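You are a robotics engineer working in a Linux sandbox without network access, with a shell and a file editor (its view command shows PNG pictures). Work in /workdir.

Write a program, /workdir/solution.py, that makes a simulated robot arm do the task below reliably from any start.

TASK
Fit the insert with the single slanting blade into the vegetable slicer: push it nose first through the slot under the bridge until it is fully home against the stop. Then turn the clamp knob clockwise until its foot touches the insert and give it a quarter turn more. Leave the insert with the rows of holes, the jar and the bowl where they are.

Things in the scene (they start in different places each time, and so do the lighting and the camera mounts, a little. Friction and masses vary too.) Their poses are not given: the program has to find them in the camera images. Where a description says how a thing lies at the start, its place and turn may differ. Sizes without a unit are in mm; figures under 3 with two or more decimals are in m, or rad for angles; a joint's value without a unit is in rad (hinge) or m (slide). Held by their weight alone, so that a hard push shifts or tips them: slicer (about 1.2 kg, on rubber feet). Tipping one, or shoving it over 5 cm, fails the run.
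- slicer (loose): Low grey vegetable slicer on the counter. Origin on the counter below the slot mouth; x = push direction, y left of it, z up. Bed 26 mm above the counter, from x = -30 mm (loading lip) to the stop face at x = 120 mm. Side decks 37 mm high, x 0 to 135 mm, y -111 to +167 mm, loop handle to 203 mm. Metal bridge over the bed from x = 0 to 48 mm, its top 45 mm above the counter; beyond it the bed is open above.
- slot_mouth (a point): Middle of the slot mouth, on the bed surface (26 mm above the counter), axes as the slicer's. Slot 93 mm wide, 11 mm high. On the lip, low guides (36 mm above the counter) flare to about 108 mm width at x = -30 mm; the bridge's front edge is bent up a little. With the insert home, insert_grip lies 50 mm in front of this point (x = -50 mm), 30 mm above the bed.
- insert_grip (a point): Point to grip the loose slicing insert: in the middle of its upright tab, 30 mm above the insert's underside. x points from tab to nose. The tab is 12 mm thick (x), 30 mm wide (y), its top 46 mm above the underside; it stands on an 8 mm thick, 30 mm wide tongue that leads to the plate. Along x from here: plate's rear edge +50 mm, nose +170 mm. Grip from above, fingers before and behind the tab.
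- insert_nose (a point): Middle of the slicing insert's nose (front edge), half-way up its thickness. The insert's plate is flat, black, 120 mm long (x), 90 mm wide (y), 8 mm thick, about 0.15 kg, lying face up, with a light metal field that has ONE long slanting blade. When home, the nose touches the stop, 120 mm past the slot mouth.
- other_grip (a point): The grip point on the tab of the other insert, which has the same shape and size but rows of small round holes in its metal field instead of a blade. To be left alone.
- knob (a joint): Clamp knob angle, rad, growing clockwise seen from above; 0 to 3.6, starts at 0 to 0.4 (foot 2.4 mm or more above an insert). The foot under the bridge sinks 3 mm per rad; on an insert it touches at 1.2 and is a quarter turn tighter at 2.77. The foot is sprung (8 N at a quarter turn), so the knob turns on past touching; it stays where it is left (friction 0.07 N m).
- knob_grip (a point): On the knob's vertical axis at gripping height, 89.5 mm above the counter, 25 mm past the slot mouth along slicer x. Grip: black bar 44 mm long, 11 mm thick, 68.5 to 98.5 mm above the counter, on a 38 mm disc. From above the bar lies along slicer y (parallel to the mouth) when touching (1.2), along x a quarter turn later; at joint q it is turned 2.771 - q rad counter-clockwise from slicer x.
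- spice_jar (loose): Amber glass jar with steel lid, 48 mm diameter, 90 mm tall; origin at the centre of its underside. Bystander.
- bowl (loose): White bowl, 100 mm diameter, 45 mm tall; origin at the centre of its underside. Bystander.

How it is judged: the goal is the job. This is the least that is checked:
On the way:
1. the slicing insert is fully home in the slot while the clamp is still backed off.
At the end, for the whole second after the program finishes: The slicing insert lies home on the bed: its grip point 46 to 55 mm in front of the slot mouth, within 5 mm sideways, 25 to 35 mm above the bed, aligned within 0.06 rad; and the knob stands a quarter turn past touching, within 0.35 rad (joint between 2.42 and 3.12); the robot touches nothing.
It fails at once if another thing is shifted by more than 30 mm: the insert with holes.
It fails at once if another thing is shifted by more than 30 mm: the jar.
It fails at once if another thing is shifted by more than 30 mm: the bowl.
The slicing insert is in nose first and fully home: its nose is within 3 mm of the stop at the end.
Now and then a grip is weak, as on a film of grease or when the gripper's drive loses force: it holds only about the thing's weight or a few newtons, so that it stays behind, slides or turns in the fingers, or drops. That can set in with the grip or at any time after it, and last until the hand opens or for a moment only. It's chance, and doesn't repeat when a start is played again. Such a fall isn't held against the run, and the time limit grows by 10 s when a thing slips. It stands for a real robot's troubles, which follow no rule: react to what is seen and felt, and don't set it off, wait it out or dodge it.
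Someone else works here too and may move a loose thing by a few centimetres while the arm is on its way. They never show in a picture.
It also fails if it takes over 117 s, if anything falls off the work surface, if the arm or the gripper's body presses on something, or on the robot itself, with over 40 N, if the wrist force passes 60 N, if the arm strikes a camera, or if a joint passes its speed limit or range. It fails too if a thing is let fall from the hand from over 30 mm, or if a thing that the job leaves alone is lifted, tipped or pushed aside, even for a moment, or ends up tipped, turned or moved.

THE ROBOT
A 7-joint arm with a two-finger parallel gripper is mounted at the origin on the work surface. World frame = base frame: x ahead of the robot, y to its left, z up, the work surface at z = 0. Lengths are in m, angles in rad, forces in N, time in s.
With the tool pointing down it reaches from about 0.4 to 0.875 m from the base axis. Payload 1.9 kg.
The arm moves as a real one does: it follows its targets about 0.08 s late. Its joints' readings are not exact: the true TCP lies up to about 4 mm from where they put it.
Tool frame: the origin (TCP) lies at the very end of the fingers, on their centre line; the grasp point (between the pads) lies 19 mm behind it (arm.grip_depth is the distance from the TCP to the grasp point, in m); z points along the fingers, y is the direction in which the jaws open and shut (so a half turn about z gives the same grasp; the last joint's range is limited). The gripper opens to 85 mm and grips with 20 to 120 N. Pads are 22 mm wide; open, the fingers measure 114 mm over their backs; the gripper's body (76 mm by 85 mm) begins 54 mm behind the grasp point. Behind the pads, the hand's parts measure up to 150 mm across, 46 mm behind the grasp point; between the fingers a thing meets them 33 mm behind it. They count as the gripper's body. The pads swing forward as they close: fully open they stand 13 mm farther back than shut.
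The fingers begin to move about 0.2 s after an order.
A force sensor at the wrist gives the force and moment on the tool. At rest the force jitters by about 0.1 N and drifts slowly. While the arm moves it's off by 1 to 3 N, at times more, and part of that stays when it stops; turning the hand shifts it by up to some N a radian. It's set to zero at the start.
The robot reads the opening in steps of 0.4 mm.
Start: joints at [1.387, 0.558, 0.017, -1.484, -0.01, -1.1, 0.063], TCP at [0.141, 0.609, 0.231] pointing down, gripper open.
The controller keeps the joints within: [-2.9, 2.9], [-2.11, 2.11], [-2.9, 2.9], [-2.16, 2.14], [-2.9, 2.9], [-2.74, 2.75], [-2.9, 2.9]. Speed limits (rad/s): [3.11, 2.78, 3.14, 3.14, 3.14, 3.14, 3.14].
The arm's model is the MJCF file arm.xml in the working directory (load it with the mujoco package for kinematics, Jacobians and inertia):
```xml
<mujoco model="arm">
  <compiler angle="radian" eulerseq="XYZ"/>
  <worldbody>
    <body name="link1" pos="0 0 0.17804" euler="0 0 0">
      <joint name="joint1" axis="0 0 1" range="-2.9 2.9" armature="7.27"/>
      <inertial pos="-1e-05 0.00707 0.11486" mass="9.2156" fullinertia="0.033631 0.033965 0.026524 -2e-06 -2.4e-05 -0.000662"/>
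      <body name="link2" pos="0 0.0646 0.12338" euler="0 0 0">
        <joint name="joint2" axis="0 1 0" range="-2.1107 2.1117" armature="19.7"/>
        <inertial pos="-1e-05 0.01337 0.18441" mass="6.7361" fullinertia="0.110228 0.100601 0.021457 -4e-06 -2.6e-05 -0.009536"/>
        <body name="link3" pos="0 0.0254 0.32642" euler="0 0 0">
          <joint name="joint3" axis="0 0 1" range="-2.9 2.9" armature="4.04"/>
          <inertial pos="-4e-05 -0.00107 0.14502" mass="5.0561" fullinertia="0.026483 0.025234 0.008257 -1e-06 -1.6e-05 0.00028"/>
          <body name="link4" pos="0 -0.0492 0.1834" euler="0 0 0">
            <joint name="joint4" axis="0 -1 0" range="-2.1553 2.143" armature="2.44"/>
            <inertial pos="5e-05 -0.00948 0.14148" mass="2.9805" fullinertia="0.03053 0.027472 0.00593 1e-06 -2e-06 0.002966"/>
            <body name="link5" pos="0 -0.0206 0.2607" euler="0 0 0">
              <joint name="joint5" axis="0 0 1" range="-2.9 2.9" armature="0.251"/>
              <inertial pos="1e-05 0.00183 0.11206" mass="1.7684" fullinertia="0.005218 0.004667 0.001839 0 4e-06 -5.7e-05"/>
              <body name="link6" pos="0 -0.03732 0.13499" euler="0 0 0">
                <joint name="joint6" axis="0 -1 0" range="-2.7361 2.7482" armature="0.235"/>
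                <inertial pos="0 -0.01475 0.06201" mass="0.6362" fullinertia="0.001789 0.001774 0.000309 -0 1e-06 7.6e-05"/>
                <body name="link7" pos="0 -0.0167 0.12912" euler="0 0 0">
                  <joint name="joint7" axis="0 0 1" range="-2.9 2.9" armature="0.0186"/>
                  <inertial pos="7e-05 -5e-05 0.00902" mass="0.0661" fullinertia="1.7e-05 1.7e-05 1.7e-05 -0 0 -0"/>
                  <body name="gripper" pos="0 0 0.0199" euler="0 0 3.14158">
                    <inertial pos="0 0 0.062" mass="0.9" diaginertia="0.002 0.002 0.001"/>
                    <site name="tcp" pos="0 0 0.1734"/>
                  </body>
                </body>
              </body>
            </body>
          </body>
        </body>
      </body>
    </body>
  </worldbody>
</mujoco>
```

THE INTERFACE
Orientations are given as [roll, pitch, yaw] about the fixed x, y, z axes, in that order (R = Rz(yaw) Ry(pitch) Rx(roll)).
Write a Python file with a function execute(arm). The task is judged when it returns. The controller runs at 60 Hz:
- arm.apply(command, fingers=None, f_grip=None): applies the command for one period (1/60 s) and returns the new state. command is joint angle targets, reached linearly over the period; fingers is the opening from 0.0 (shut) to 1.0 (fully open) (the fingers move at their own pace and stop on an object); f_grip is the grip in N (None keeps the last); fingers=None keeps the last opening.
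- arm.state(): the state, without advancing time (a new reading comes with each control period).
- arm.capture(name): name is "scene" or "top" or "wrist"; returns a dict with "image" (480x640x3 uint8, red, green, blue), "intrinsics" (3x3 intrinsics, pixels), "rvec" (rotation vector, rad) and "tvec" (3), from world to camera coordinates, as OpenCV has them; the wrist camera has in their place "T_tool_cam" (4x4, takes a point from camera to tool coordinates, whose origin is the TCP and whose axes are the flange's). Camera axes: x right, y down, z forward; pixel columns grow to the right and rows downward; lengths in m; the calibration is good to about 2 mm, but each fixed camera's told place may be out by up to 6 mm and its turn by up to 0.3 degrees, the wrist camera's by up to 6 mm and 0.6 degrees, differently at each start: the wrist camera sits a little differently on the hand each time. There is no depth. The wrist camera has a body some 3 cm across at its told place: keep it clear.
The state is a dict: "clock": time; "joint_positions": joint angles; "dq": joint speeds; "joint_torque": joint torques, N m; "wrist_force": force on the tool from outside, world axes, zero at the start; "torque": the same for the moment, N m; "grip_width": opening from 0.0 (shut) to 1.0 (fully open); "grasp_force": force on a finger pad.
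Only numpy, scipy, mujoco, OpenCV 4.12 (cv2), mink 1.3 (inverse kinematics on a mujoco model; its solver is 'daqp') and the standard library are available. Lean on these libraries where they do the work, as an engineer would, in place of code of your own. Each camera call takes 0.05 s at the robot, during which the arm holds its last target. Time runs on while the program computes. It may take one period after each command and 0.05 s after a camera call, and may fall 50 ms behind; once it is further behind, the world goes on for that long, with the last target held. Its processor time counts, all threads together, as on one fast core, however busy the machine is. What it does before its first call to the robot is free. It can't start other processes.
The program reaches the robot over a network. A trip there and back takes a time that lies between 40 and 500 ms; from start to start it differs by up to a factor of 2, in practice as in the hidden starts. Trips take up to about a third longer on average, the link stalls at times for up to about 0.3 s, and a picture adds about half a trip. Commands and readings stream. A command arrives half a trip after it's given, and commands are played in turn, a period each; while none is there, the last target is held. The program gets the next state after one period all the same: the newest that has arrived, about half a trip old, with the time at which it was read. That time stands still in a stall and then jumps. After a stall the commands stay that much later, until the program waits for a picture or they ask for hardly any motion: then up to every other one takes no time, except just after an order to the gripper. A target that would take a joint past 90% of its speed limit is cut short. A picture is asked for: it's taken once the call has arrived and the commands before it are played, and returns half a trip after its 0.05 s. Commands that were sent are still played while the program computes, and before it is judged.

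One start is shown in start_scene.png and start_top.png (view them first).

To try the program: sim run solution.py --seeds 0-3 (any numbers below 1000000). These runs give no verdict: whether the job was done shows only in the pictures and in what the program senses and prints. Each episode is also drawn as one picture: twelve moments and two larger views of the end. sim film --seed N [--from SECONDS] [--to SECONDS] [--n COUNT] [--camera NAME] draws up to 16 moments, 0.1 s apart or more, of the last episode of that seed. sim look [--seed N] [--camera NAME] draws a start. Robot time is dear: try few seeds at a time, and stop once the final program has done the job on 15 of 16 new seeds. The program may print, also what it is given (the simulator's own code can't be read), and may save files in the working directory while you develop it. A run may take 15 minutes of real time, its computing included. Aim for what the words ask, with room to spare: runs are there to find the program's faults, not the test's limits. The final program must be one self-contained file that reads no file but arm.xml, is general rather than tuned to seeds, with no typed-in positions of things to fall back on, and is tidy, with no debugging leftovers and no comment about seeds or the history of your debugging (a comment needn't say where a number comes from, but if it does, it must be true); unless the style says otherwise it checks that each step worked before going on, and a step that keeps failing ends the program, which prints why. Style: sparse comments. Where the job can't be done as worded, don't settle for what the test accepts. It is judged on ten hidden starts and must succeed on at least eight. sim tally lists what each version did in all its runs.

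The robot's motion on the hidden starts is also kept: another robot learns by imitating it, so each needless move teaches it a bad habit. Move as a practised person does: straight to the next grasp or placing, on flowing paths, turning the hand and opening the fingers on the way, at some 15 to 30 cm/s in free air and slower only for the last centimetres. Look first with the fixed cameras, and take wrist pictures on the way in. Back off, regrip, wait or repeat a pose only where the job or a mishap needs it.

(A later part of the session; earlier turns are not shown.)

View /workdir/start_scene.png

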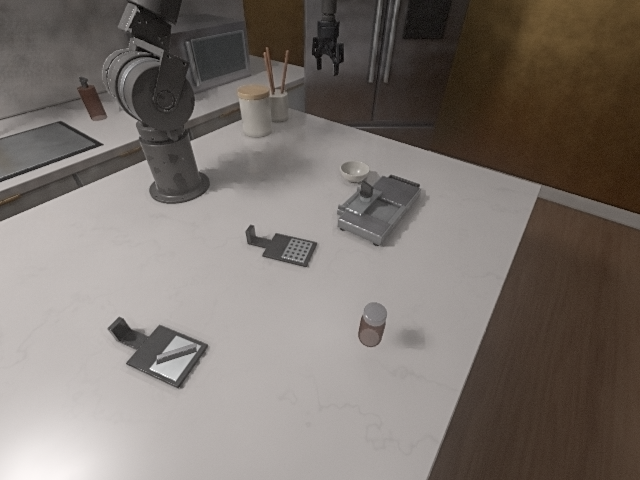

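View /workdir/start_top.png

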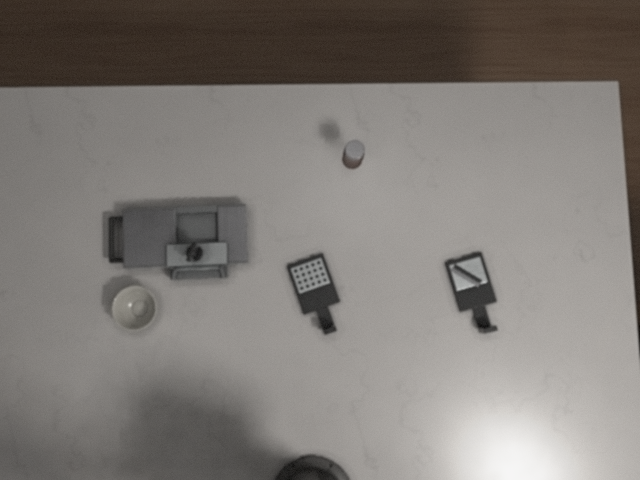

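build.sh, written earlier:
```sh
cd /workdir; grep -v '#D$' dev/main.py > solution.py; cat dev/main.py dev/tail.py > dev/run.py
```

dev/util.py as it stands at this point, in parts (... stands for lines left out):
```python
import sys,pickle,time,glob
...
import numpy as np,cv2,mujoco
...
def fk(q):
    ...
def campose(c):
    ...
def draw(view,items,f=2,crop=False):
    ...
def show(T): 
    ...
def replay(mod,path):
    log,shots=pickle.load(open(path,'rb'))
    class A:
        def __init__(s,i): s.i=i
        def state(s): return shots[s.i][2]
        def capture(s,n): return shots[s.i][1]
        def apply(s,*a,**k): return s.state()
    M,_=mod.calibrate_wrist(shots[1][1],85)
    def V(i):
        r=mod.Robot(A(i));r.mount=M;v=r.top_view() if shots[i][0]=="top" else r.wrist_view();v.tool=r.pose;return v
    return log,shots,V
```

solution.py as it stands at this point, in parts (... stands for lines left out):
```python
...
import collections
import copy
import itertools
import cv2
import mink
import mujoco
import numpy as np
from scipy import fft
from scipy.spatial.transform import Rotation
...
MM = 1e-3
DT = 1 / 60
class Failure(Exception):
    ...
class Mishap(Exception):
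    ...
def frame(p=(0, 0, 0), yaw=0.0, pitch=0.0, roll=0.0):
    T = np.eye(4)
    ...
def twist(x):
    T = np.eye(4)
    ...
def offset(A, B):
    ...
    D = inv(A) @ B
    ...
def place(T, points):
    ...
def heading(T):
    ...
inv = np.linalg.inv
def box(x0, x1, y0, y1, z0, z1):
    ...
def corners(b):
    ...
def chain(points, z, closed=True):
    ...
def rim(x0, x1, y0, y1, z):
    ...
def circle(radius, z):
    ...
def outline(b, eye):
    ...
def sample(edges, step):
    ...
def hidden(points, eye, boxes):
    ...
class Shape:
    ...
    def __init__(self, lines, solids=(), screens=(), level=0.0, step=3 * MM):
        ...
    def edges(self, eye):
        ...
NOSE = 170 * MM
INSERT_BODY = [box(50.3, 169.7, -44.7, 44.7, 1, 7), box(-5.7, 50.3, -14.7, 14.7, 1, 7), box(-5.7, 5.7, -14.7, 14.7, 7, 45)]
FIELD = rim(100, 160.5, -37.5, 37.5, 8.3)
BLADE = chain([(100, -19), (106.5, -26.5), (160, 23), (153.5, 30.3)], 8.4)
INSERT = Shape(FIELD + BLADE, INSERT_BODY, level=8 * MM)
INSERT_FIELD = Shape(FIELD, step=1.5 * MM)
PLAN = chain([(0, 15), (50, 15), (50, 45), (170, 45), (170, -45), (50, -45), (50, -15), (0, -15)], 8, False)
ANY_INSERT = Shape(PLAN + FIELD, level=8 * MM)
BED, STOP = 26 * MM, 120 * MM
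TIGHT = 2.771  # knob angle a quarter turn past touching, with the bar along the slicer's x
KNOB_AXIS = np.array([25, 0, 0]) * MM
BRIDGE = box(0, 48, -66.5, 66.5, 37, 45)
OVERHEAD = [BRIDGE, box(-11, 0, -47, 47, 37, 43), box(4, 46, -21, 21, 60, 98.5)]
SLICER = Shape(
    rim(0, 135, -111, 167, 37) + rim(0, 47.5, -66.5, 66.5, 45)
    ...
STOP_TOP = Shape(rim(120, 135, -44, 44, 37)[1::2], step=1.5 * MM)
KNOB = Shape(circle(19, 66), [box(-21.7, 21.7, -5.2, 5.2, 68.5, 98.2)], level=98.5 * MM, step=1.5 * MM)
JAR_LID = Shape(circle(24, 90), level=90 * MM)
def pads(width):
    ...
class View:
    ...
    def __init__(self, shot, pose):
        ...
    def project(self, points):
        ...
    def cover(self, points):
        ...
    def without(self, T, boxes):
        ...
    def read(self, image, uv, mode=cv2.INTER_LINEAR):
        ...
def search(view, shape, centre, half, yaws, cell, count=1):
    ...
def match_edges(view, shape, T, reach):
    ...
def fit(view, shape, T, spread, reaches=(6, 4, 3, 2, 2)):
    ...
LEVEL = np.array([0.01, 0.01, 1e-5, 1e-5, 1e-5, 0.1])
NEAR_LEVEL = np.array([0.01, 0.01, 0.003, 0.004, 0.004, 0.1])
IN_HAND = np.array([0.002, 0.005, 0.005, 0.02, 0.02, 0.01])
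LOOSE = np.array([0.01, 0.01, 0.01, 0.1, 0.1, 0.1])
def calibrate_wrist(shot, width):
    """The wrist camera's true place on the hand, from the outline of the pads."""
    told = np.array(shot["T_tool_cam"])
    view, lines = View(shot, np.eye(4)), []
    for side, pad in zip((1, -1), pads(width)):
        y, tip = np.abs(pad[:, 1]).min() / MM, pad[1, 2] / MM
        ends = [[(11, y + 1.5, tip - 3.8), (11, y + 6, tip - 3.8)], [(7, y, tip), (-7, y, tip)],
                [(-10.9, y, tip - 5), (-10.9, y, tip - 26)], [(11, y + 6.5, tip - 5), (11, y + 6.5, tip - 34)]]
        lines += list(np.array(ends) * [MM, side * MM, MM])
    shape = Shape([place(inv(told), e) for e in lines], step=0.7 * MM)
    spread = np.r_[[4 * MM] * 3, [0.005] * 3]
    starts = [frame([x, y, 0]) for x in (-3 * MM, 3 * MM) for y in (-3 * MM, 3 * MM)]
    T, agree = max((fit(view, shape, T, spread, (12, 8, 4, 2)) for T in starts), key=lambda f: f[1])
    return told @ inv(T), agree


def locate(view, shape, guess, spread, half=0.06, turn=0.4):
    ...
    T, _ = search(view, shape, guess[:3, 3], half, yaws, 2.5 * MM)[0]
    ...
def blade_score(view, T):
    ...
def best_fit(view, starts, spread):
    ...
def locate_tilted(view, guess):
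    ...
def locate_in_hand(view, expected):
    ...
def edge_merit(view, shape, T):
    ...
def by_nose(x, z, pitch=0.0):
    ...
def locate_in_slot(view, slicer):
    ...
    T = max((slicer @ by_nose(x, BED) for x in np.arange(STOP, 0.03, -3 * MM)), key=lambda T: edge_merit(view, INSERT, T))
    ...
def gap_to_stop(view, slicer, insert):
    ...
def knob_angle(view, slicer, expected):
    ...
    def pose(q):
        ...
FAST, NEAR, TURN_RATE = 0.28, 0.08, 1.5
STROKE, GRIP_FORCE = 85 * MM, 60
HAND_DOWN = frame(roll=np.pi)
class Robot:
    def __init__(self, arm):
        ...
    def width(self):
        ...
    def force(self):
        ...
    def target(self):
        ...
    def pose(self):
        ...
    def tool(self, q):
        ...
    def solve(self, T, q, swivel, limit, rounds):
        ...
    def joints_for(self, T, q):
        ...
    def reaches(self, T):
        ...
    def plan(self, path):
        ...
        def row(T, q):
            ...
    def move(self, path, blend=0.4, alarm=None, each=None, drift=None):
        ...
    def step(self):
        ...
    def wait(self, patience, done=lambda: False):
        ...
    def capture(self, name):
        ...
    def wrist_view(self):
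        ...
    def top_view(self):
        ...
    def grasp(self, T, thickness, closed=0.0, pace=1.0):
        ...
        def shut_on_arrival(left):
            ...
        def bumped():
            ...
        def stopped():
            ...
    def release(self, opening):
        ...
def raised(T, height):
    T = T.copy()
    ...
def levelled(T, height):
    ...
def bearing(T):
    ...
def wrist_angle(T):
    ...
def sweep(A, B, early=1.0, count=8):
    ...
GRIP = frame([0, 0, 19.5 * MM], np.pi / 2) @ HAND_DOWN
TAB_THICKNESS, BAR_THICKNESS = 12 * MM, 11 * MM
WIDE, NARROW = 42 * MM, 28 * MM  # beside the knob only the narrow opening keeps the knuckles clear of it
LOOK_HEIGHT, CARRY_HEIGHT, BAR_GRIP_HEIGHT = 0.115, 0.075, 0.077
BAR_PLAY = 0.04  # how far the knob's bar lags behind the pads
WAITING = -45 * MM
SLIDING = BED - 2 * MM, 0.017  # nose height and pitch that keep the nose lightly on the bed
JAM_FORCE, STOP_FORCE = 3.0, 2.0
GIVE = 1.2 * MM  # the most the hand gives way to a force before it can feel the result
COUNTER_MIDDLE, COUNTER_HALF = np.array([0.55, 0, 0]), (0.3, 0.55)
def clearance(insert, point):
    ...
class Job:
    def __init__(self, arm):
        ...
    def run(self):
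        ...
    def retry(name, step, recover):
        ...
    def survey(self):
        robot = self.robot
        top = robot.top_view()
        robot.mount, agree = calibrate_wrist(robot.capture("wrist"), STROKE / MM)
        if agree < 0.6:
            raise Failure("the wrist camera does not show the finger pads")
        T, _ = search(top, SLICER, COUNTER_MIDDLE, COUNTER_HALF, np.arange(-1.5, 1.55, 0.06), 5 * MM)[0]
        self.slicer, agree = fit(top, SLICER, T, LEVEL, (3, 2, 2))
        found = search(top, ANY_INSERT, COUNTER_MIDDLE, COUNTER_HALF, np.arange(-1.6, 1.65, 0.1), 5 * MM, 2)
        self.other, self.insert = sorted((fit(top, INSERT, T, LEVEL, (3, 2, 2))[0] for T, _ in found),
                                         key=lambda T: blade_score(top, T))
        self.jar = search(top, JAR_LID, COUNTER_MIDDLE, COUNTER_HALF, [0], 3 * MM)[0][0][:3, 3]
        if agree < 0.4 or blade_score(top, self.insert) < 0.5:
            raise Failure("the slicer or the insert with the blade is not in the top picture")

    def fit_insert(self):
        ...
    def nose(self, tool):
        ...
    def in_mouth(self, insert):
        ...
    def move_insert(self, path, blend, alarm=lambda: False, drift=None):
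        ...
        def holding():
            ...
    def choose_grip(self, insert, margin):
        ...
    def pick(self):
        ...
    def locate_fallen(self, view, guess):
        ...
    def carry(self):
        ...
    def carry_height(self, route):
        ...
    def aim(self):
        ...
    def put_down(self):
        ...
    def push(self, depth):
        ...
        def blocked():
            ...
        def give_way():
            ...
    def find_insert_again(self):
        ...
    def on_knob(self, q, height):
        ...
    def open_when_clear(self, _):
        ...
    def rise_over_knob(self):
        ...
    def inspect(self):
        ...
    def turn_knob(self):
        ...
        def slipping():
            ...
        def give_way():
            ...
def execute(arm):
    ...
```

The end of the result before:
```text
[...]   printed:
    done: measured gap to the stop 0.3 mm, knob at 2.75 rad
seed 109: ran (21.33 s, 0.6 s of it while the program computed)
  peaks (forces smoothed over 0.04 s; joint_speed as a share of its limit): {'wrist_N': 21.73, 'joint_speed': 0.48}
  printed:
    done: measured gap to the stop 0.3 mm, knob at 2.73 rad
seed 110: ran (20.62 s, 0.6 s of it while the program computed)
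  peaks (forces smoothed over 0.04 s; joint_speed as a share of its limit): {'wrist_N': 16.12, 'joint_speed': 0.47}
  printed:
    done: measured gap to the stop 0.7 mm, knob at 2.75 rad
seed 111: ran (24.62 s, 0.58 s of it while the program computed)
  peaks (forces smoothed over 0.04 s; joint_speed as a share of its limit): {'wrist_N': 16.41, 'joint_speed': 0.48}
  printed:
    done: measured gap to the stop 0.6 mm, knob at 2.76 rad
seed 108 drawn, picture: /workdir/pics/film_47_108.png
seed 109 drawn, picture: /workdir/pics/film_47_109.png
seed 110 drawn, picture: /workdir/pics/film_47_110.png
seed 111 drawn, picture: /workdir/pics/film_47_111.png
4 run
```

```bash
cd /workdir && sim run solution.py --seeds 112-115; sim tally | tail -4
```

```text
seed 112: ran (22.47 s, 0.57 s of it while the program computed)
  peaks (forces smoothed over 0.04 s; joint_speed as a share of its limit): {'wrist_N': 19.03, 'joint_speed': 0.48}
  printed:
    done: measured gap to the stop 0.7 mm, knob at 2.76 rad
seed 113: ran (24.19 s, 0.53 s of it while the program computed)
  peaks (forces smoothed over 0.04 s; joint_speed as a share of its limit): {'wrist_N': 14.4, 'joint_speed': 0.47}
  printed:
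    done: measured gap to the stop 0.3 mm, knob at 2.75 rad
seed 114: ran (23.15 s, 0.58 s of it while the program computed)
  peaks (forces smoothed over 0.04 s; joint_speed as a share of its limit): {'wrist_N': 14.64, 'joint_speed': 0.46}
  printed:
    done: measured gap to the stop 0.4 mm, knob at 2.79 rad
seed 115: stopped at 7.49 s: the force at the wrist passed 60 N (7.49 s, 0.17 s of it while the program computed)
  peaks (forces smoothed over 0.04 s; joint_speed as a share of its limit): {'wrist_N': 62.61, 'joint_speed': 0.18}
seed 112 drawn, picture: /workdir/pics/film_51_112.png
seed 113 drawn, picture: /workdir/pics/film_51_113.png
seed 114 drawn, picture: /workdir/pics/film_51_114.png
seed 115 drawn, picture: /workdir/pics/film_51_115.png
4 run
version 14, dev/run.py: 1 runs, on seeds 12; peak wrist force 17 N, highest fall 1 mm, largest shift of a thing to be left alone 0 mm
version 15, dev/run.py: 4 runs, on seeds 21,23,27-28; peak wrist force 16 N, highest fall 0 mm, largest shift of a thing to be left alone 0 mm
version 16, dev/run.py: 1 runs, on seeds 27; peak wrist force 26 N, highest fall 0 mm, largest shift of a thing to be left alone 0 mm
version 17, solution.py as it stands: 16 runs, on seeds 100-115; peak wrist force 63 N, highest fall 0 mm, largest shift of a thing to be left alone 0 mm
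```

```bash
cd /workdir && sim film --seed 115 --from 6.0 --to 7.5 --n 12 --camera wrist; python - <<'E'
import cv2,glob,numpy as np
ims=[]
for n in range(100,115):
    im=cv2.imread(glob.glob(f'pics/film_*_{n}.png')[0])[675:,:600];im=cv2.resize(im,(360,270),interpolation=cv2.INTER_AREA);cv2.putText(im,str(n),(5,260),0,.7,(0,255,255),2);ims.append(im)
cv2.imwrite('pics/ends.png',np.vstack([np.hstack(ims[i:i+5]) for i in (0,5,10)]))
E
```

View /workdir/pics/film_51_115.png

View /workdir/pics/ends.png

```text
picture: /workdir/pics/part_1_115.png
```

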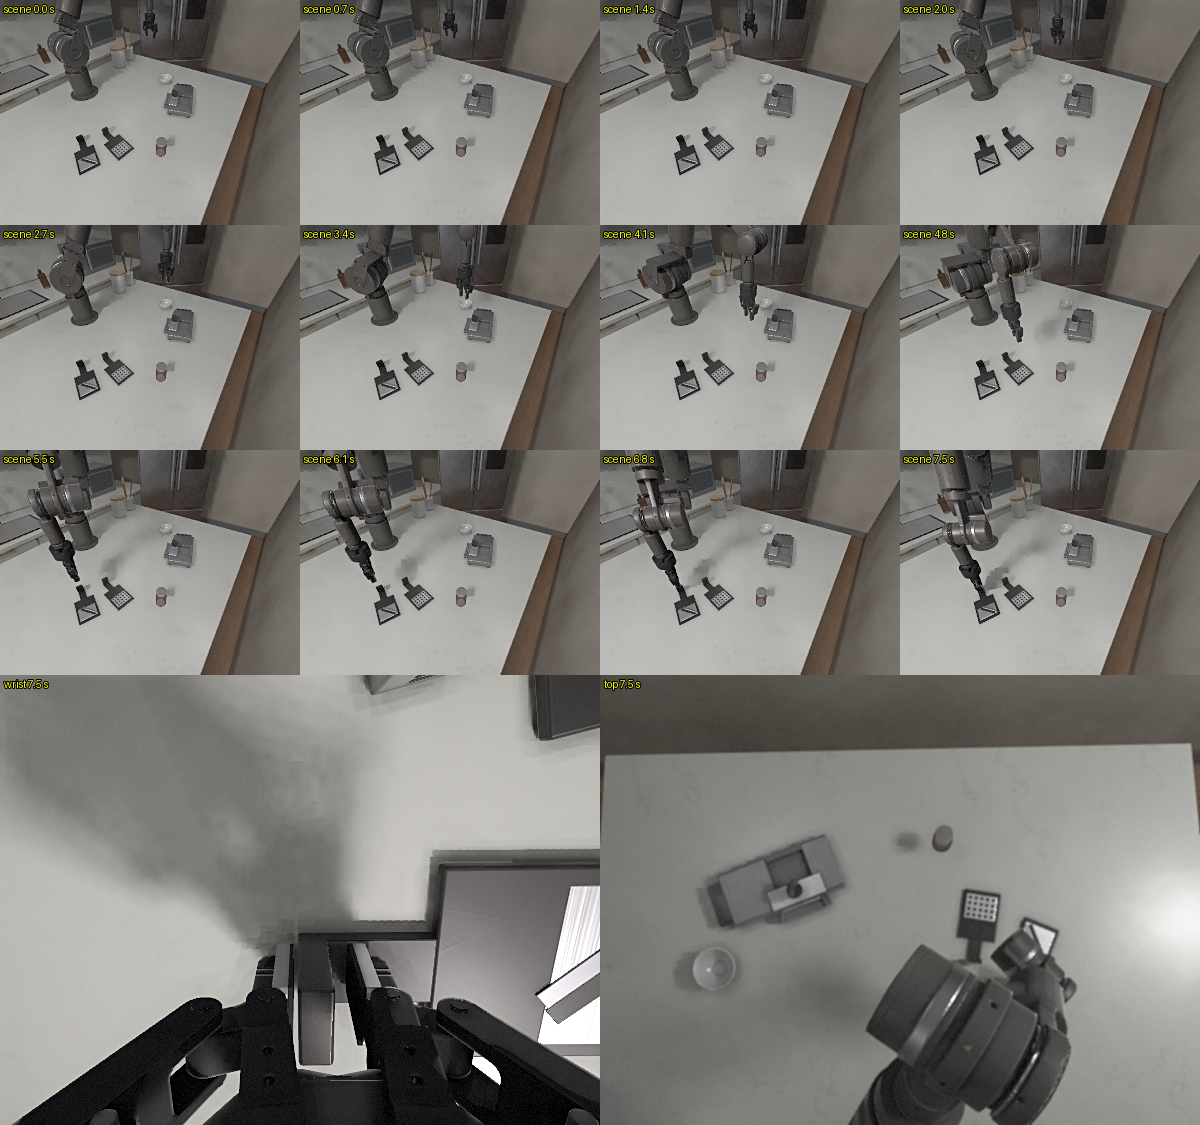

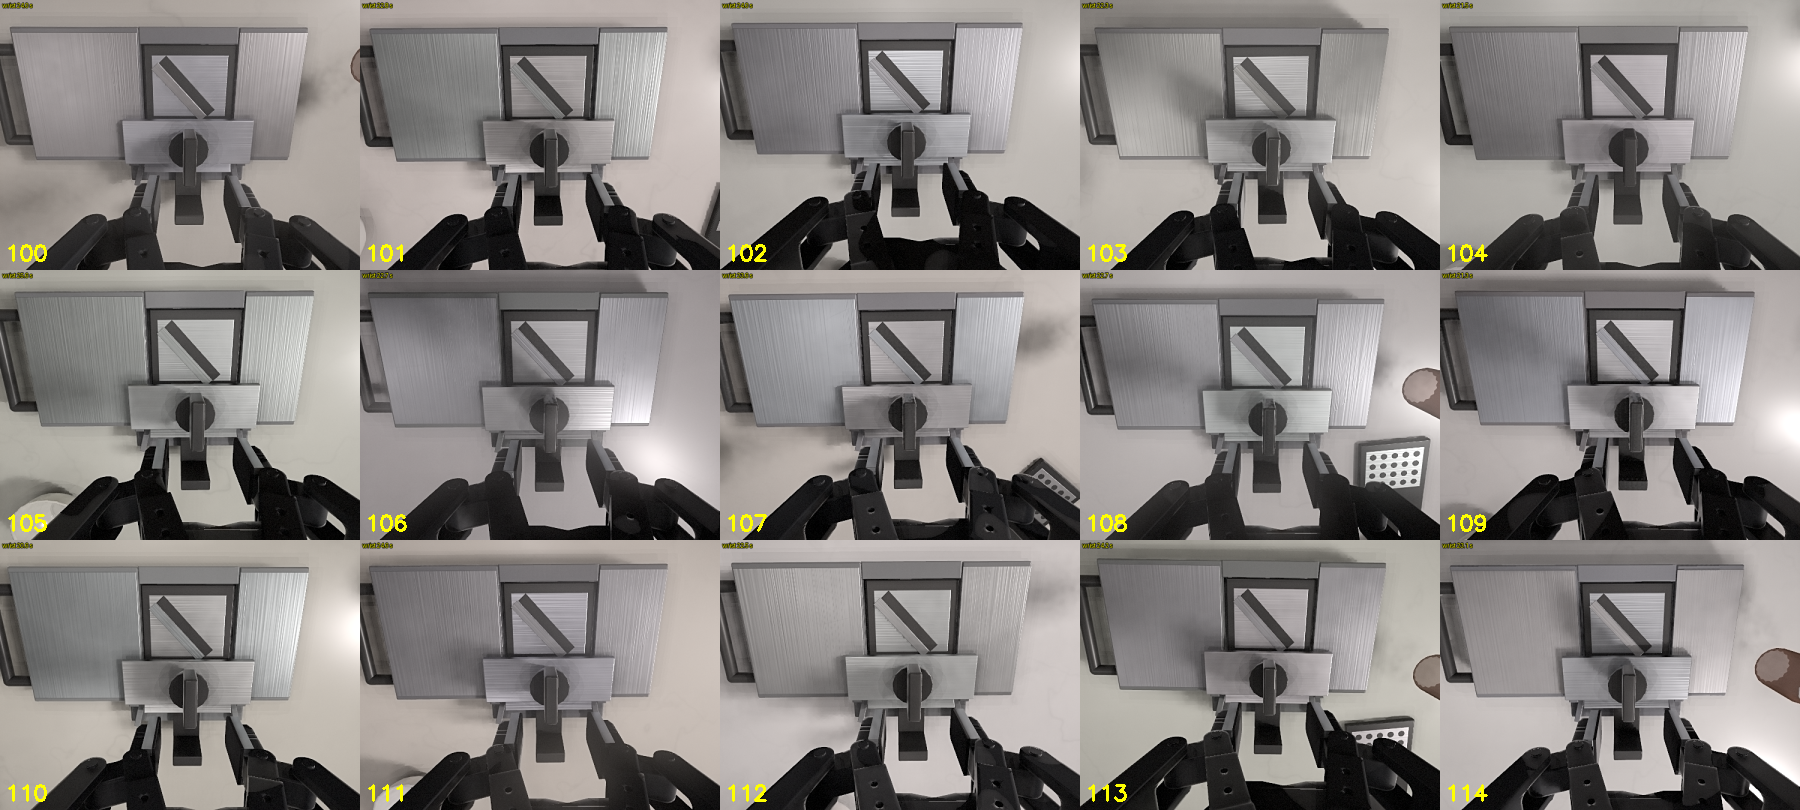

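View /workdir/pics/part_1_115.png

```bash
cd /workdir && sim run dev/run.py --seeds 115
```

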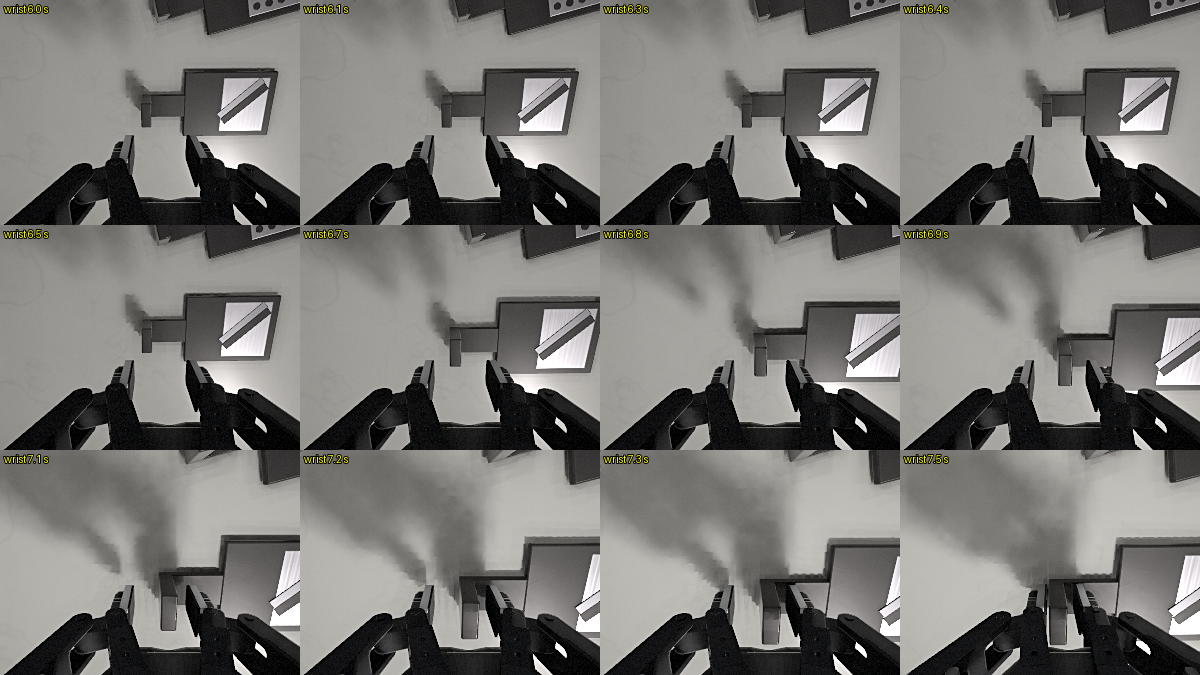

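```text
seed 115: stopped at 7.49 s: the force at the wrist passed 60 N (7.49 s, 0.17 s of it while the program computed)
  peaks (forces smoothed over 0.04 s; joint_speed as a share of its limit): {'wrist_N': 61.72, 'joint_speed': 0.18}
  printed:
    calib 0.7371134020618557 0.38125
    survey [556.4 236.2  -0.    0.    0.  362.8] 0.7102803738317757 [ 345.5 -275.     0.    -0.    -0.  -425. ] 0.92461873779283
    grip 1.5707963267948963
    insert [ 346.7 -269.5  -11.8    1.3    3.2 -416.3] 0.9696969696969697 0.9484307427396715 moved [ -1.1    5.46 -11.76   1.31   3.17   8.68]
    log 7ecd1d
seed 115 drawn, picture: /workdir/pics/film_52_115.png
1 run
```

```bash
cd /workdir && cat > /tmp/c.py <<'E'
import sys;sys.path.insert(0,'/workdir/dev')
from util import *
import main
from main import *
for f in sorted(glob.glob('data/r_*.pkl')):
    log,shots=pickle.load(open(f,'rb'))
    if len(shots)<3 or shots[1][0]!='wrist' or shots[0][0]!='top': continue
    sh=shots[1][1];M,a=calibrate_wrist(sh,85);told=np.array(sh['T_tool_cam'])
    print(f,round(a,2),(offset(told,M)*1e3).round(1),(M[:3,3]*1e3).round(1))
log,shots=pickle.load(open('data/r_7ecd1d.pkl','rb'));sh=shots[1][1]
M,a=calibrate_wrist(sh,85);v=View(sh,M);lines=[]
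for side, pad in zip((1, -1), pads(85)):
    y, tip = np.abs(pad[:, 1]).min() / MM, pad[1, 2] / MM
    ends = [[(11, y + 1.5, tip - 3.8), (11, y + 6, tip - 3.8)], [(7, y, tip), (-7, y, tip)],
            [(-10.9, y, tip - 5), (-10.9, y, tip - 26)], [(11, y + 6.5, tip - 5), (11, y + 6.5, tip - 34)]]
    lines += list(np.array(ends) * [MM, side * MM, MM])
im=draw(v,[(Shape(lines,step=1.5*MM),np.eye(4))],3)
cv2.imwrite('/tmp/a.png',im[600:])
E
python /tmp/c.py
```

View /tmp/a.png

```text
data/r_132618.pkl 0.99 [-0.8 -5.3 -2.3  0.8 -3.1 -5.5] [  81.6  -10.  -143.2]
data/r_2046a7.pkl 0.98 [-2.6 -0.6 -1.2  0.8 -2.7 -2.3] [  76.7  -11.8 -143.6]
data/r_32ba3f.pkl 0.99 [-1.4 -2.4  4.7  2.9  1.7  1.3] [  76.7  -10.6 -137.5]
data/r_3c616c.pkl 0.99 [-2.2 -2.2  3.   1.2 -2.1 -4.4] [  77.   -11.4 -139.1]
data/r_45ecd0.pkl 0.99 [ 0.8  0.1  2.6  1.6 -2.9 -2.5] [  74.9   -8.4 -140.2]
data/r_5fbf52.pkl 1.0 [ 2.3 -1.6  2.1  2.5 -0.3  1.2] [  76.7   -6.9 -140.2]
data/r_680990.pkl 0.99 [ 4.4 -3.6  0.8  2.7  1.7  1.4] [  79.    -4.8 -140.8]
data/r_72cfea.pkl 0.99 [ 0.1 -1.6  3.1  2.   1.8  0.4] [  76.3   -9.1 -139.2]
data/r_7ecd1d.pkl 0.74 [-2.4 -4.1  3.4  0.2  0.3  0.2] [  78.7  -11.6 -138.2]
data/r_81be3f.pkl 0.98 [ 0.4  1.1 -3.5  1.7  1.2  3. ] [  75.8   -8.8 -146.3]
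data/r_ab06d8.pkl 1.0 [ 0.3 -3.7  4.9  3.1 -2.6 -4.3] [  77.8   -8.9 -136.8]
data/r_ad7b37.pkl 0.99 [-0.1 -5.4 -1.2  1.1 -2.1 -6.4] [  81.3   -9.3 -142.2]
data/r_b7d5a6.pkl 0.97 [ 0.8 -0.4  4.6  1.5  1.3 -0.7] [  74.8   -8.4 -138.1]
data/r_c18e4a.pkl 0.99 [-1.7 -4.8  1.4  1.6  3.8  3.7] [  80.   -10.9 -139.8]
data/r_ddf2e0.pkl 1.0 [ 4.  -3.9 -3.   1.   2.6  2.3] [  80.4   -5.2 -144.4]
data/r_f2bad7.pkl 0.99 [-0.9  3.2 -0.7  0.6 -0.2 -3.8] [  72.9  -10.1 -144.3]
data/r_fc1d8d.pkl 0.99 [ 3.2  1.5 -0.8 -0.  -1.1 -3.2] [  74.6   -6.  -143.9]
```

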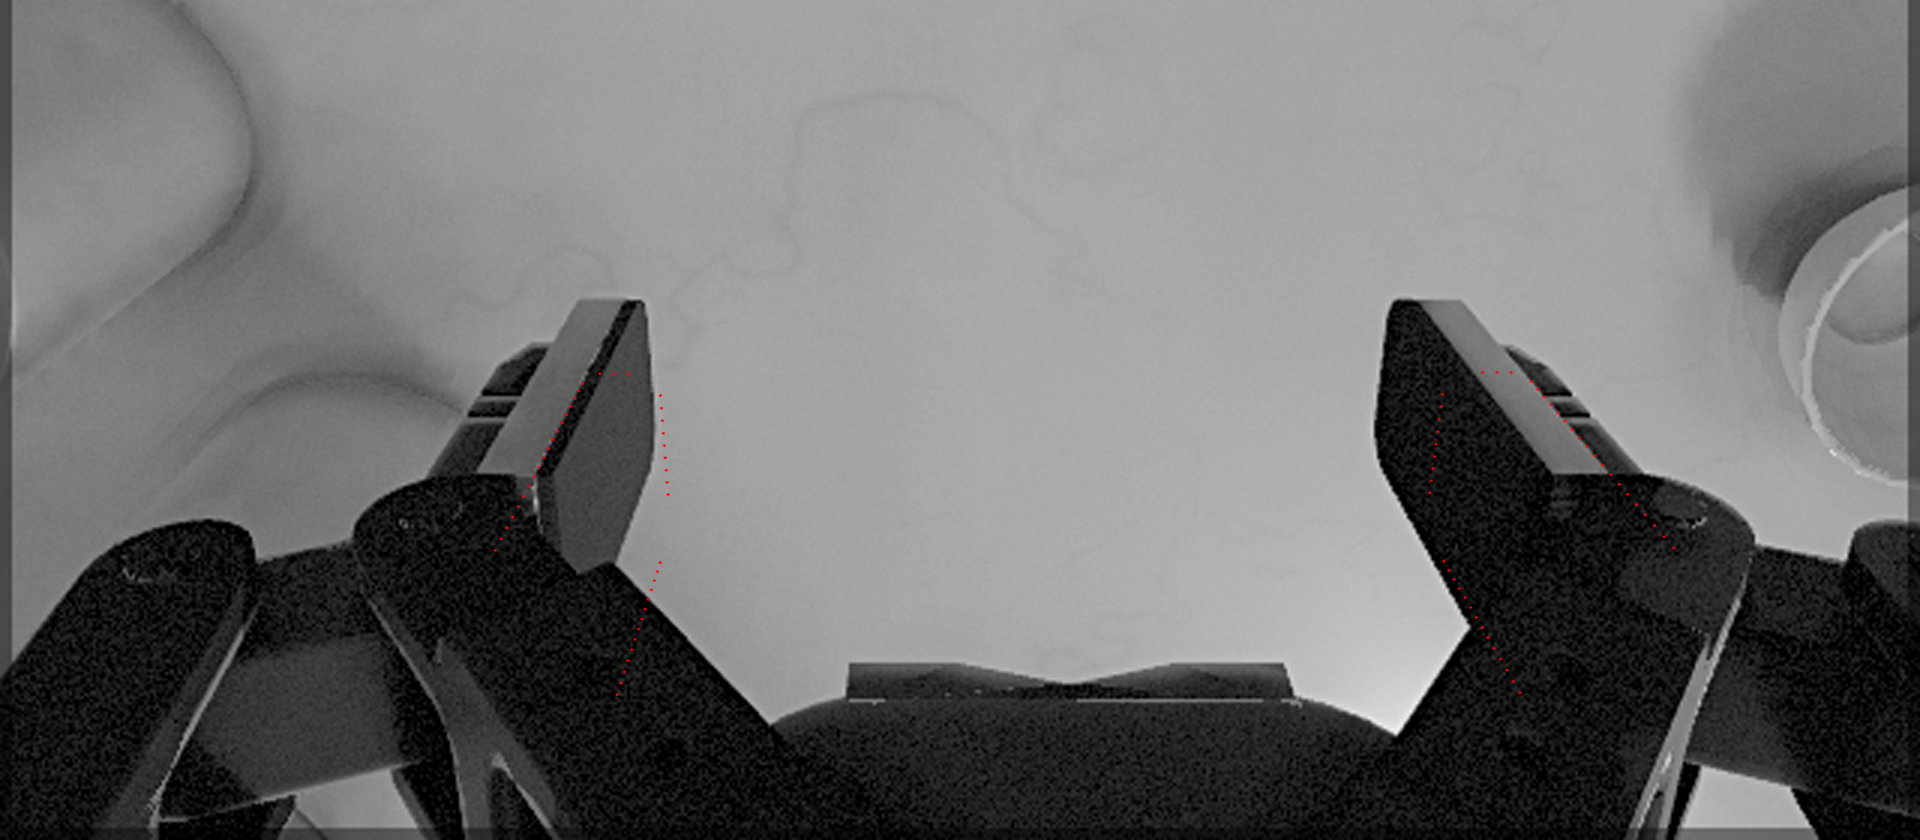

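```bash
cd /workdir && cp solution.py dev/solution_v17.py && python - <<'E'
p='dev/main.py';s=open(p).read()
def rep(a,b,n=1):
    global s
    assert s.count(a)==n,(a,s.count(a))
    s=s.replace(a,b)
rep('''    starts = [frame([x, y, 0]) for x in (-3 * MM, 3 * MM) for y in (-3 * MM, 3 * MM)]
    T, agree = max((fit(view, shape, T, spread, (12, 8, 4, 2)) for T in starts), key=lambda f: f[1])
    return told @ inv(T), agree
''','''    for start in sorted(itertools.product((0, -3, 3, -6, 6), repeat=3), key=np.linalg.norm):
        T, agree = fit(view, shape, frame(np.array(start) * MM), spread, (12, 8, 4, 2))
        if agree > 0.92:
            T, agree = fit(view, shape, T, spread, (4, 2))
            return told @ inv(T)
    raise Failure("the wrist camera does not show the finger pads")
''')
open('/tmp/main2.py','w').write(s)
E
cat > /tmp/c2.py <<'E'
import sys;sys.path.insert(0,'/workdir/dev');sys.path.insert(0,'/tmp')
from util import *
import main,main2
from main import *
rng=np.random.default_rng(0);A=[];E=[];TT=[];fails=0
for f in sorted(glob.glob('data/r_*.pkl')):
    log,shots=pickle.load(open(f,'rb'))
    if len(shots)<3 or shots[1][0]!='wrist' or shots[0][0]!='top': continue
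    sh=dict(shots[1][1]);told=np.array(sh['T_tool_cam']);M=main2.calibrate_wrist(sh,85);M0,_=calibrate_wrist(sh,85)
    print(f,(offset(told,M)*1e3).round(1),(offset(M0,M)*1e3).round(1))
    for k in range(25):
        d=rng.normal(size=3);d*=rng.uniform(.003,.008)/np.linalg.norm(d);w=rng.normal(size=3);w*=rng.uniform(0,.01)/np.linalg.norm(w)
        sh['T_tool_cam']=M@twist(np.r_[d,w])
        M1,a=calibrate_wrist(sh,85);A.append((a,np.linalg.norm((M1@inv(M))[:3,3])*1e3))
        t=time.time()
        try: M2=main2.calibrate_wrist(sh,85);E.append(np.linalg.norm((M2@inv(M))[:3,3])*1e3)
        except main2.Failure: fails+=1
        TT.append(time.time()-t)
A=np.array(A);bad=A[:,1]>2.5;print('old bad',bad.mean(),'agree of bad',A[bad,0].max(),'good min',A[~bad,0].min())
print('new',fails,np.percentile(E,[50,90,99,100]),np.percentile(TT,[50,90,99,100]))
E
python /tmp/c2.py
```

```text
data/r_132618.pkl [-0.6 -5.1 -2.4  2.1 -5.  -6.5] [ 0.2  0.2 -0.2  1.3 -1.8 -1. ]
data/r_2046a7.pkl [-2.3 -0.6 -1.2  0.8 -4.4 -2.2] [ 0.2 -0.  -0.1 -0.  -1.7  0.1]
data/r_32ba3f.pkl [-1.4 -2.3  4.7  3.7  1.9  1.7] [-0.   0.1 -0.   0.8  0.2  0.4]
data/r_3c616c.pkl [-2.2 -2.3  3.   0.8 -2.8 -5. ] [ 0.1 -0.   0.  -0.4 -0.7 -0.6]
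data/r_45ecd0.pkl [ 0.8  0.2  2.6  1.9 -3.5 -3. ] [ 0.1  0.  -0.   0.3 -0.6 -0.5]
data/r_5fbf52.pkl [ 2.3 -1.5  2.   3.3 -0.3  1.6] [ 0.   0.1 -0.   0.8 -0.   0.4]
data/r_680990.pkl [ 4.3 -3.5  0.8  3.5  2.6  1.4] [-0.1  0.1 -0.   0.8  0.9  0. ]
data/r_72cfea.pkl [-0.2 -1.5  3.2  2.5  3.7 -0.3] [-0.3  0.1  0.   0.4  1.9 -0.7]
data/r_7ecd1d.pkl [ 0.6  2.3 -4.7 -0.6  1.7 -2.2] [ 3.   6.4 -8.1 -0.7  1.4 -2.3]
data/r_81be3f.pkl [ 0.3  1.2 -3.5  2.6  2.   3.4] [-0.1  0.1 -0.   0.9  0.8  0.5]
data/r_ab06d8.pkl [ 0.2 -3.5  4.9  3.9 -2.5 -5.4] [-0.1  0.1 -0.   0.8  0.2 -1. ]
data/r_ad7b37.pkl [-0.1 -5.2 -1.3  2.4 -2.9 -7.7] [ 0.   0.2 -0.1  1.2 -0.8 -1.3]
data/r_b7d5a6.pkl [ 0.5 -0.4  4.7  1.8  3.2 -1.7] [-0.3  0.   0.1  0.3  1.9 -0.9]
data/r_c18e4a.pkl [-1.9 -4.7  1.4  3.1  4.9  4.3] [-0.1  0.2 -0.   1.5  1.1  0.6]
data/r_ddf2e0.pkl [ 3.9 -3.7 -3.1  2.4  3.5  2.6] [-0.1  0.2 -0.1  1.4  0.9  0.3]
data/r_f2bad7.pkl [-0.9  3.3 -0.7  0.8 -0.3 -4.7] [-0.   0.  -0.   0.2 -0.  -0.9]
data/r_fc1d8d.pkl [ 3.2  1.5 -0.8 -0.2 -0.8 -4. ] [-0.1 -0.   0.  -0.2  0.3 -0.8]
old bad 0.18352941176470589 agree of bad 0.8556701030927835 good min 0.7268041237113402
new 0 [0.07 0.16 0.24 0.27] [0.07 0.33 0.73 1.05]
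```

```bash
cd /workdir && python - <<'E'
s=open('/tmp/main2.py').read()
def rep(a,b,n=1):
    global s
    assert s.count(a)==n,(a,s.count(a))
    s=s.replace(a,b)
rep('''            T, agree = fit(view, shape, T, spread, (4, 2))
            return told @ inv(T)
''','''            return told @ inv(T)
''')
rep('''        robot.mount, agree = calibrate_wrist(robot.capture("wrist"), STROKE / MM)
        print('calib', agree, robot.lag) #D
        if agree < 0.6:
            raise Failure("the wrist camera does not show the finger pads")
''','''        robot.mount = calibrate_wrist(robot.capture("wrist"), STROKE / MM)
''')
open('/tmp/main2.py','w').write(s)
E
python /tmp/c2.py | tail -12
```

```text
data/r_72cfea.pkl [ 0.1 -1.6  3.2  1.5  2.3  0.2] [-0.1 -0.1  0.  -0.5  0.4 -0.2]
data/r_7ecd1d.pkl [ 0.7  2.3 -4.7 -0.7  1.  -1.6] [ 3.1  6.4 -8.1 -0.8  0.7 -1.7]
data/r_81be3f.pkl [ 0.4  1.  -3.5  1.1  1.6  2.7] [-0.1 -0.1  0.  -0.5  0.5 -0.2]
data/r_ab06d8.pkl [ 0.2 -3.7  5.   2.6 -2.2 -4.5] [-0.1 -0.1  0.  -0.5  0.5 -0.2]
data/r_ad7b37.pkl [-0.1 -5.3 -1.2  1.7 -2.6 -6.2] [ 0.1  0.1 -0.   0.5 -0.5  0.2]
data/r_b7d5a6.pkl [ 0.8 -0.5  4.7  1.1  1.8 -0.9] [-0.1 -0.1  0.  -0.5  0.5 -0.2]
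data/r_c18e4a.pkl [-1.7 -4.8  1.4  2.1  3.3  3.9] [ 0.1  0.1 -0.   0.5 -0.4  0.2]
data/r_ddf2e0.pkl [ 4.  -3.8 -3.   1.5  2.6  2.3] [-0.   0.1 -0.   0.5  0.  -0. ]
data/r_f2bad7.pkl [-0.8  3.1 -0.7  0.  -0.7 -3.5] [ 0.1 -0.1  0.  -0.5 -0.5  0.3]
data/r_fc1d8d.pkl [ 3.2  1.5 -0.8 -0.  -0.6 -3.4] [-0.1  0.   0.  -0.   0.5 -0.2]
old bad 0.1811764705882353 agree of bad 0.845360824742268 good min 0.6082474226804123
new 0 [0.09 0.2  0.28 0.3 ] [0.06 0.31 0.78 1.07]
```

```bash
cd /workdir && sed -i 's/agree > 0.92:/agree > 0.9:/' /tmp/main2.py && python /tmp/c2.py | tail -1 && cp /tmp/main2.py dev/main.py && sed -i 's/M,_=mod.calibrate_wrist/M=mod.calibrate_wrist/' dev/util.py && sh dev/build.sh && diff dev/solution_v17.py solution.py; sim run solution.py --seeds 115
```

```text
new 0 [0.09 0.2  0.28 0.3 ] [0.05 0.29 0.75 1.18]
297,299c297,301
<     starts = [frame([x, y, 0]) for x in (-3 * MM, 3 * MM) for y in (-3 * MM, 3 * MM)]
<     T, agree = max((fit(view, shape, T, spread, (12, 8, 4, 2)) for T in starts), key=lambda f: f[1])
<     return told @ inv(T), agree
---
>     for start in sorted(itertools.product((0, -3, 3, -6, 6), repeat=3), key=np.linalg.norm):
>         T, agree = fit(view, shape, frame(np.array(start) * MM), spread, (12, 8, 4, 2))
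>         if agree > 0.9:
>             return told @ inv(T)
>     raise Failure("the wrist camera does not show the finger pads")
632,634c634
<         robot.mount, agree = calibrate_wrist(robot.capture("wrist"), STROKE / MM)
<         if agree < 0.6:
<             raise Failure("the wrist camera does not show the finger pads")
---
>         robot.mount = calibrate_wrist(robot.capture("wrist"), STROKE / MM)
seed 115: ran (25.13 s, 0.42 s of it while the program computed)
  peaks (forces smoothed over 0.04 s; joint_speed as a share of its limit): {'wrist_N': 19.06, 'joint_speed': 0.47}
  printed:
    done: measured gap to the stop 0.2 mm, knob at 2.73 rad
seed 115 drawn, picture: /workdir/pics/film_53_115.png
1 run
```

```bash
cd /workdir && sim run solution.py --seeds 200-203 | grep -v "drawn\|printed:"
```

```text
seed 200: ran (25.35 s, 0.57 s of it while the program computed)
  peaks (forces smoothed over 0.04 s; joint_speed as a share of its limit): {'wrist_N': 23.85, 'joint_speed': 0.47}
    done: measured gap to the stop 0.4 mm, knob at 2.74 rad
seed 201: ran (22.06 s, 0.52 s of it while the program computed)
  peaks (forces smoothed over 0.04 s; joint_speed as a share of its limit): {'wrist_N': 22.02, 'joint_speed': 0.47}
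    done: measured gap to the stop 0.9 mm, knob at 2.76 rad
seed 202: ran (25.37 s, 0.54 s of it while the program computed)
  peaks (forces smoothed over 0.04 s; joint_speed as a share of its limit): {'wrist_N': 15.92, 'joint_speed': 0.48}
    done: measured gap to the stop 0.2 mm, knob at 2.75 rad
seed 203: ran (21.6 s, 0.51 s of it while the program computed)
  peaks (forces smoothed over 0.04 s; joint_speed as a share of its limit): {'wrist_N': 20.04, 'joint_speed': 0.47}; upsets: ['slice_insert was moved 23 mm at 3.8 s']
    done: measured gap to the stop 1.0 mm, knob at 2.73 rad
4 run
```

```bash
cd /workdir && sim run solution.py --seeds 204-209 | grep -v "drawn\|printed:"
```

```text
seed 204: ran (21.45 s, 0.52 s of it while the program computed)
  peaks (forces smoothed over 0.04 s; joint_speed as a share of its limit): {'wrist_N': 17.01, 'joint_speed': 0.48}
    done: measured gap to the stop 0.7 mm, knob at 2.78 rad
seed 205: ran (20.51 s, 0.55 s of it while the program computed)
  peaks (forces smoothed over 0.04 s; joint_speed as a share of its limit): {'wrist_N': 19.26, 'joint_speed': 0.47}; upsets: ['slice_insert was moved 21 mm at 3.6 s']
    done: measured gap to the stop 0.2 mm, knob at 2.77 rad
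seed 206: ran (24.06 s, 0.51 s of it while the program computed)
  peaks (forces smoothed over 0.04 s; joint_speed as a share of its limit): {'wrist_N': 13.16, 'joint_speed': 0.48}; upsets: ['slice_insert was moved 22 mm at 4.8 s']
    done: measured gap to the stop 0.9 mm, knob at 2.75 rad
seed 207: ran (23.11 s, 0.57 s of it while the program computed)
  peaks (forces smoothed over 0.04 s; joint_speed as a share of its limit): {'wrist_N': 18.95, 'joint_speed': 0.47}; upsets: ['slice_insert was moved 16 mm at 4.3 s']
    done: measured gap to the stop 0.7 mm, knob at 2.75 rad
seed 208: ran (22.07 s, 0.43 s of it while the program computed)
  peaks (forces smoothed over 0.04 s; joint_speed as a share of its limit): {'wrist_N': 12.81, 'joint_speed': 0.47}
    done: measured gap to the stop 0.9 mm, knob at 2.76 rad
seed 209: ran (25.01 s, 0.45 s of it while the program computed)
  peaks (forces smoothed over 0.04 s; joint_speed as a share of its limit): {'wrist_N': 13.31, 'joint_speed': 0.48}
    done: measured gap to the stop 0.2 mm, knob at 2.74 rad
6 run
```

```bash
cd /workdir && sim run solution.py --seeds 210-215 | grep -v "drawn\|printed:"; sim tally | tail -3; python - <<'E'
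import cv2,glob,numpy as np
ims=[]
for n in range(200,216):
    im=cv2.imread(glob.glob(f'pics/film_*_{n}.png')[0])[675:,:600];im=cv2.resize(im,(400,300),interpolation=cv2.INTER_AREA);cv2.putText(im,str(n),(5,290),0,.7,(0,255,255),2);ims.append(im)
cv2.imwrite('pics/ends.png',np.vstack([np.hstack(ims[i:i+4]) for i in (0,4,8,12)]))
E
```

View /workdir/pics/ends.png

```text
seed 210: ran (23.37 s, 0.56 s of it while the program computed)
  peaks (forces smoothed over 0.04 s; joint_speed as a share of its limit): {'wrist_N': 15.37, 'joint_speed': 0.48}; upsets: ['slice_insert was moved 23 mm at 5.1 s']
    done: measured gap to the stop 1.1 mm, knob at 2.75 rad
seed 211: ran (22.13 s, 0.52 s of it while the program computed)
  peaks (forces smoothed over 0.04 s; joint_speed as a share of its limit): {'wrist_N': 14.3, 'joint_speed': 0.47}; upsets: ['slice_insert was moved 22 mm at 4.1 s']
    done: measured gap to the stop 0.7 mm, knob at 2.76 rad
seed 212: ran (24.73 s, 0.58 s of it while the program computed)
  peaks (forces smoothed over 0.04 s; joint_speed as a share of its limit): {'wrist_N': 15.3, 'joint_speed': 0.47}
    done: measured gap to the stop 0.1 mm, knob at 2.75 rad
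seed 213: ran (20.89 s, 0.52 s of it while the program computed)
  peaks (forces smoothed over 0.04 s; joint_speed as a share of its limit): {'wrist_N': 19.92, 'joint_speed': 0.47}
    done: measured gap to the stop 0.6 mm, knob at 2.74 rad
seed 214: ran (22.66 s, 0.47 s of it while the program computed)
  peaks (forces smoothed over 0.04 s; joint_speed as a share of its limit): {'wrist_N': 16.82, 'joint_speed': 0.46}; upsets: ['slice_insert was moved 24 mm at 4.5 s']
    done: measured gap to the stop 0.4 mm, knob at 2.77 rad
seed 215: ran (28.06 s, 0.73 s of it while the program computed)
  peaks (forces smoothed over 0.04 s; joint_speed as a share of its limit): {'wrist_N': 18.68, 'joint_speed': 0.47}; upsets: ['slice_insert was moved 25 mm at 4.1 s']
    fitting the insert: the insert slipped out of the fingers
    done: measured gap to the stop 0.1 mm, knob at 2.73 rad
6 run
version 16, dev/run.py: 2 runs, on seeds 27,115; peak wrist force 62 N, highest fall 0 mm, largest shift of a thing to be left alone 0 mm
version 17, solution.py: 16 runs, on seeds 100-115; peak wrist force 63 N, highest fall 0 mm, largest shift of a thing to be left alone 0 mm
version 18, solution.py as it stands: 17 runs, on seeds 115,200-215; peak wrist force 24 N, highest fall 0 mm, largest shift of a thing to be left alone 0 mm
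```

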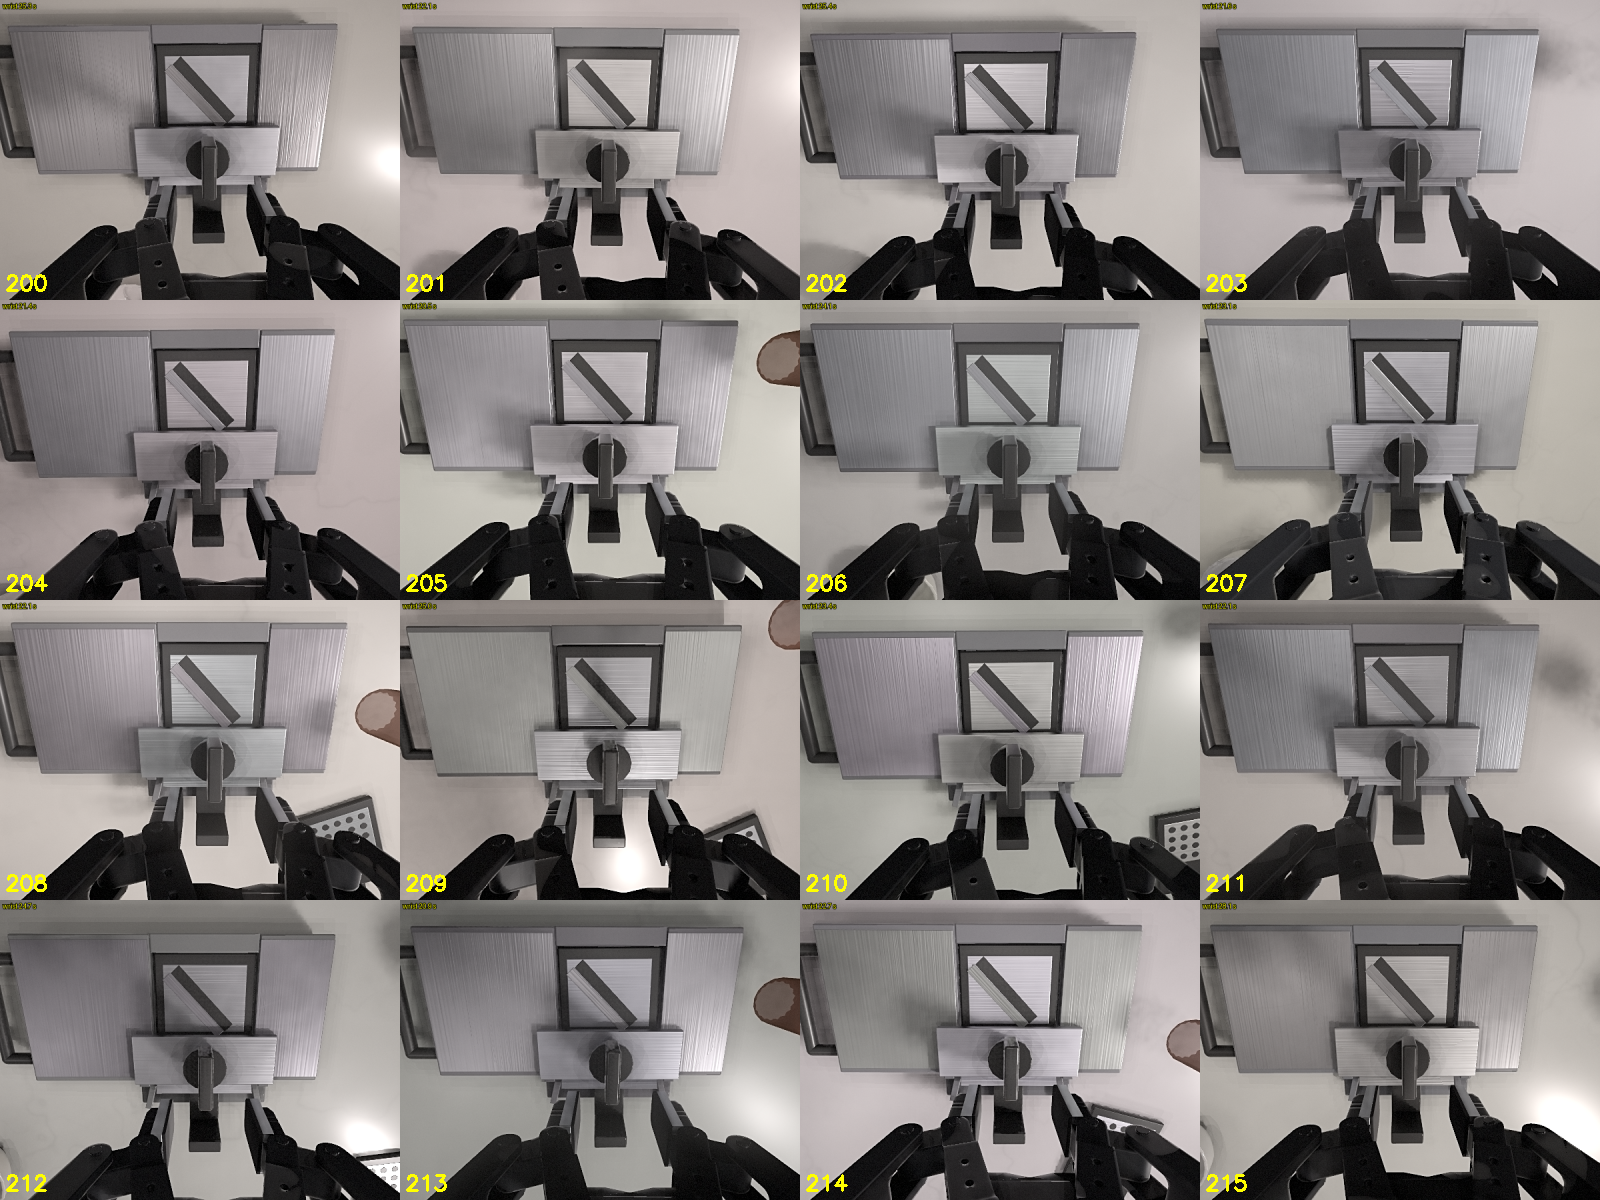

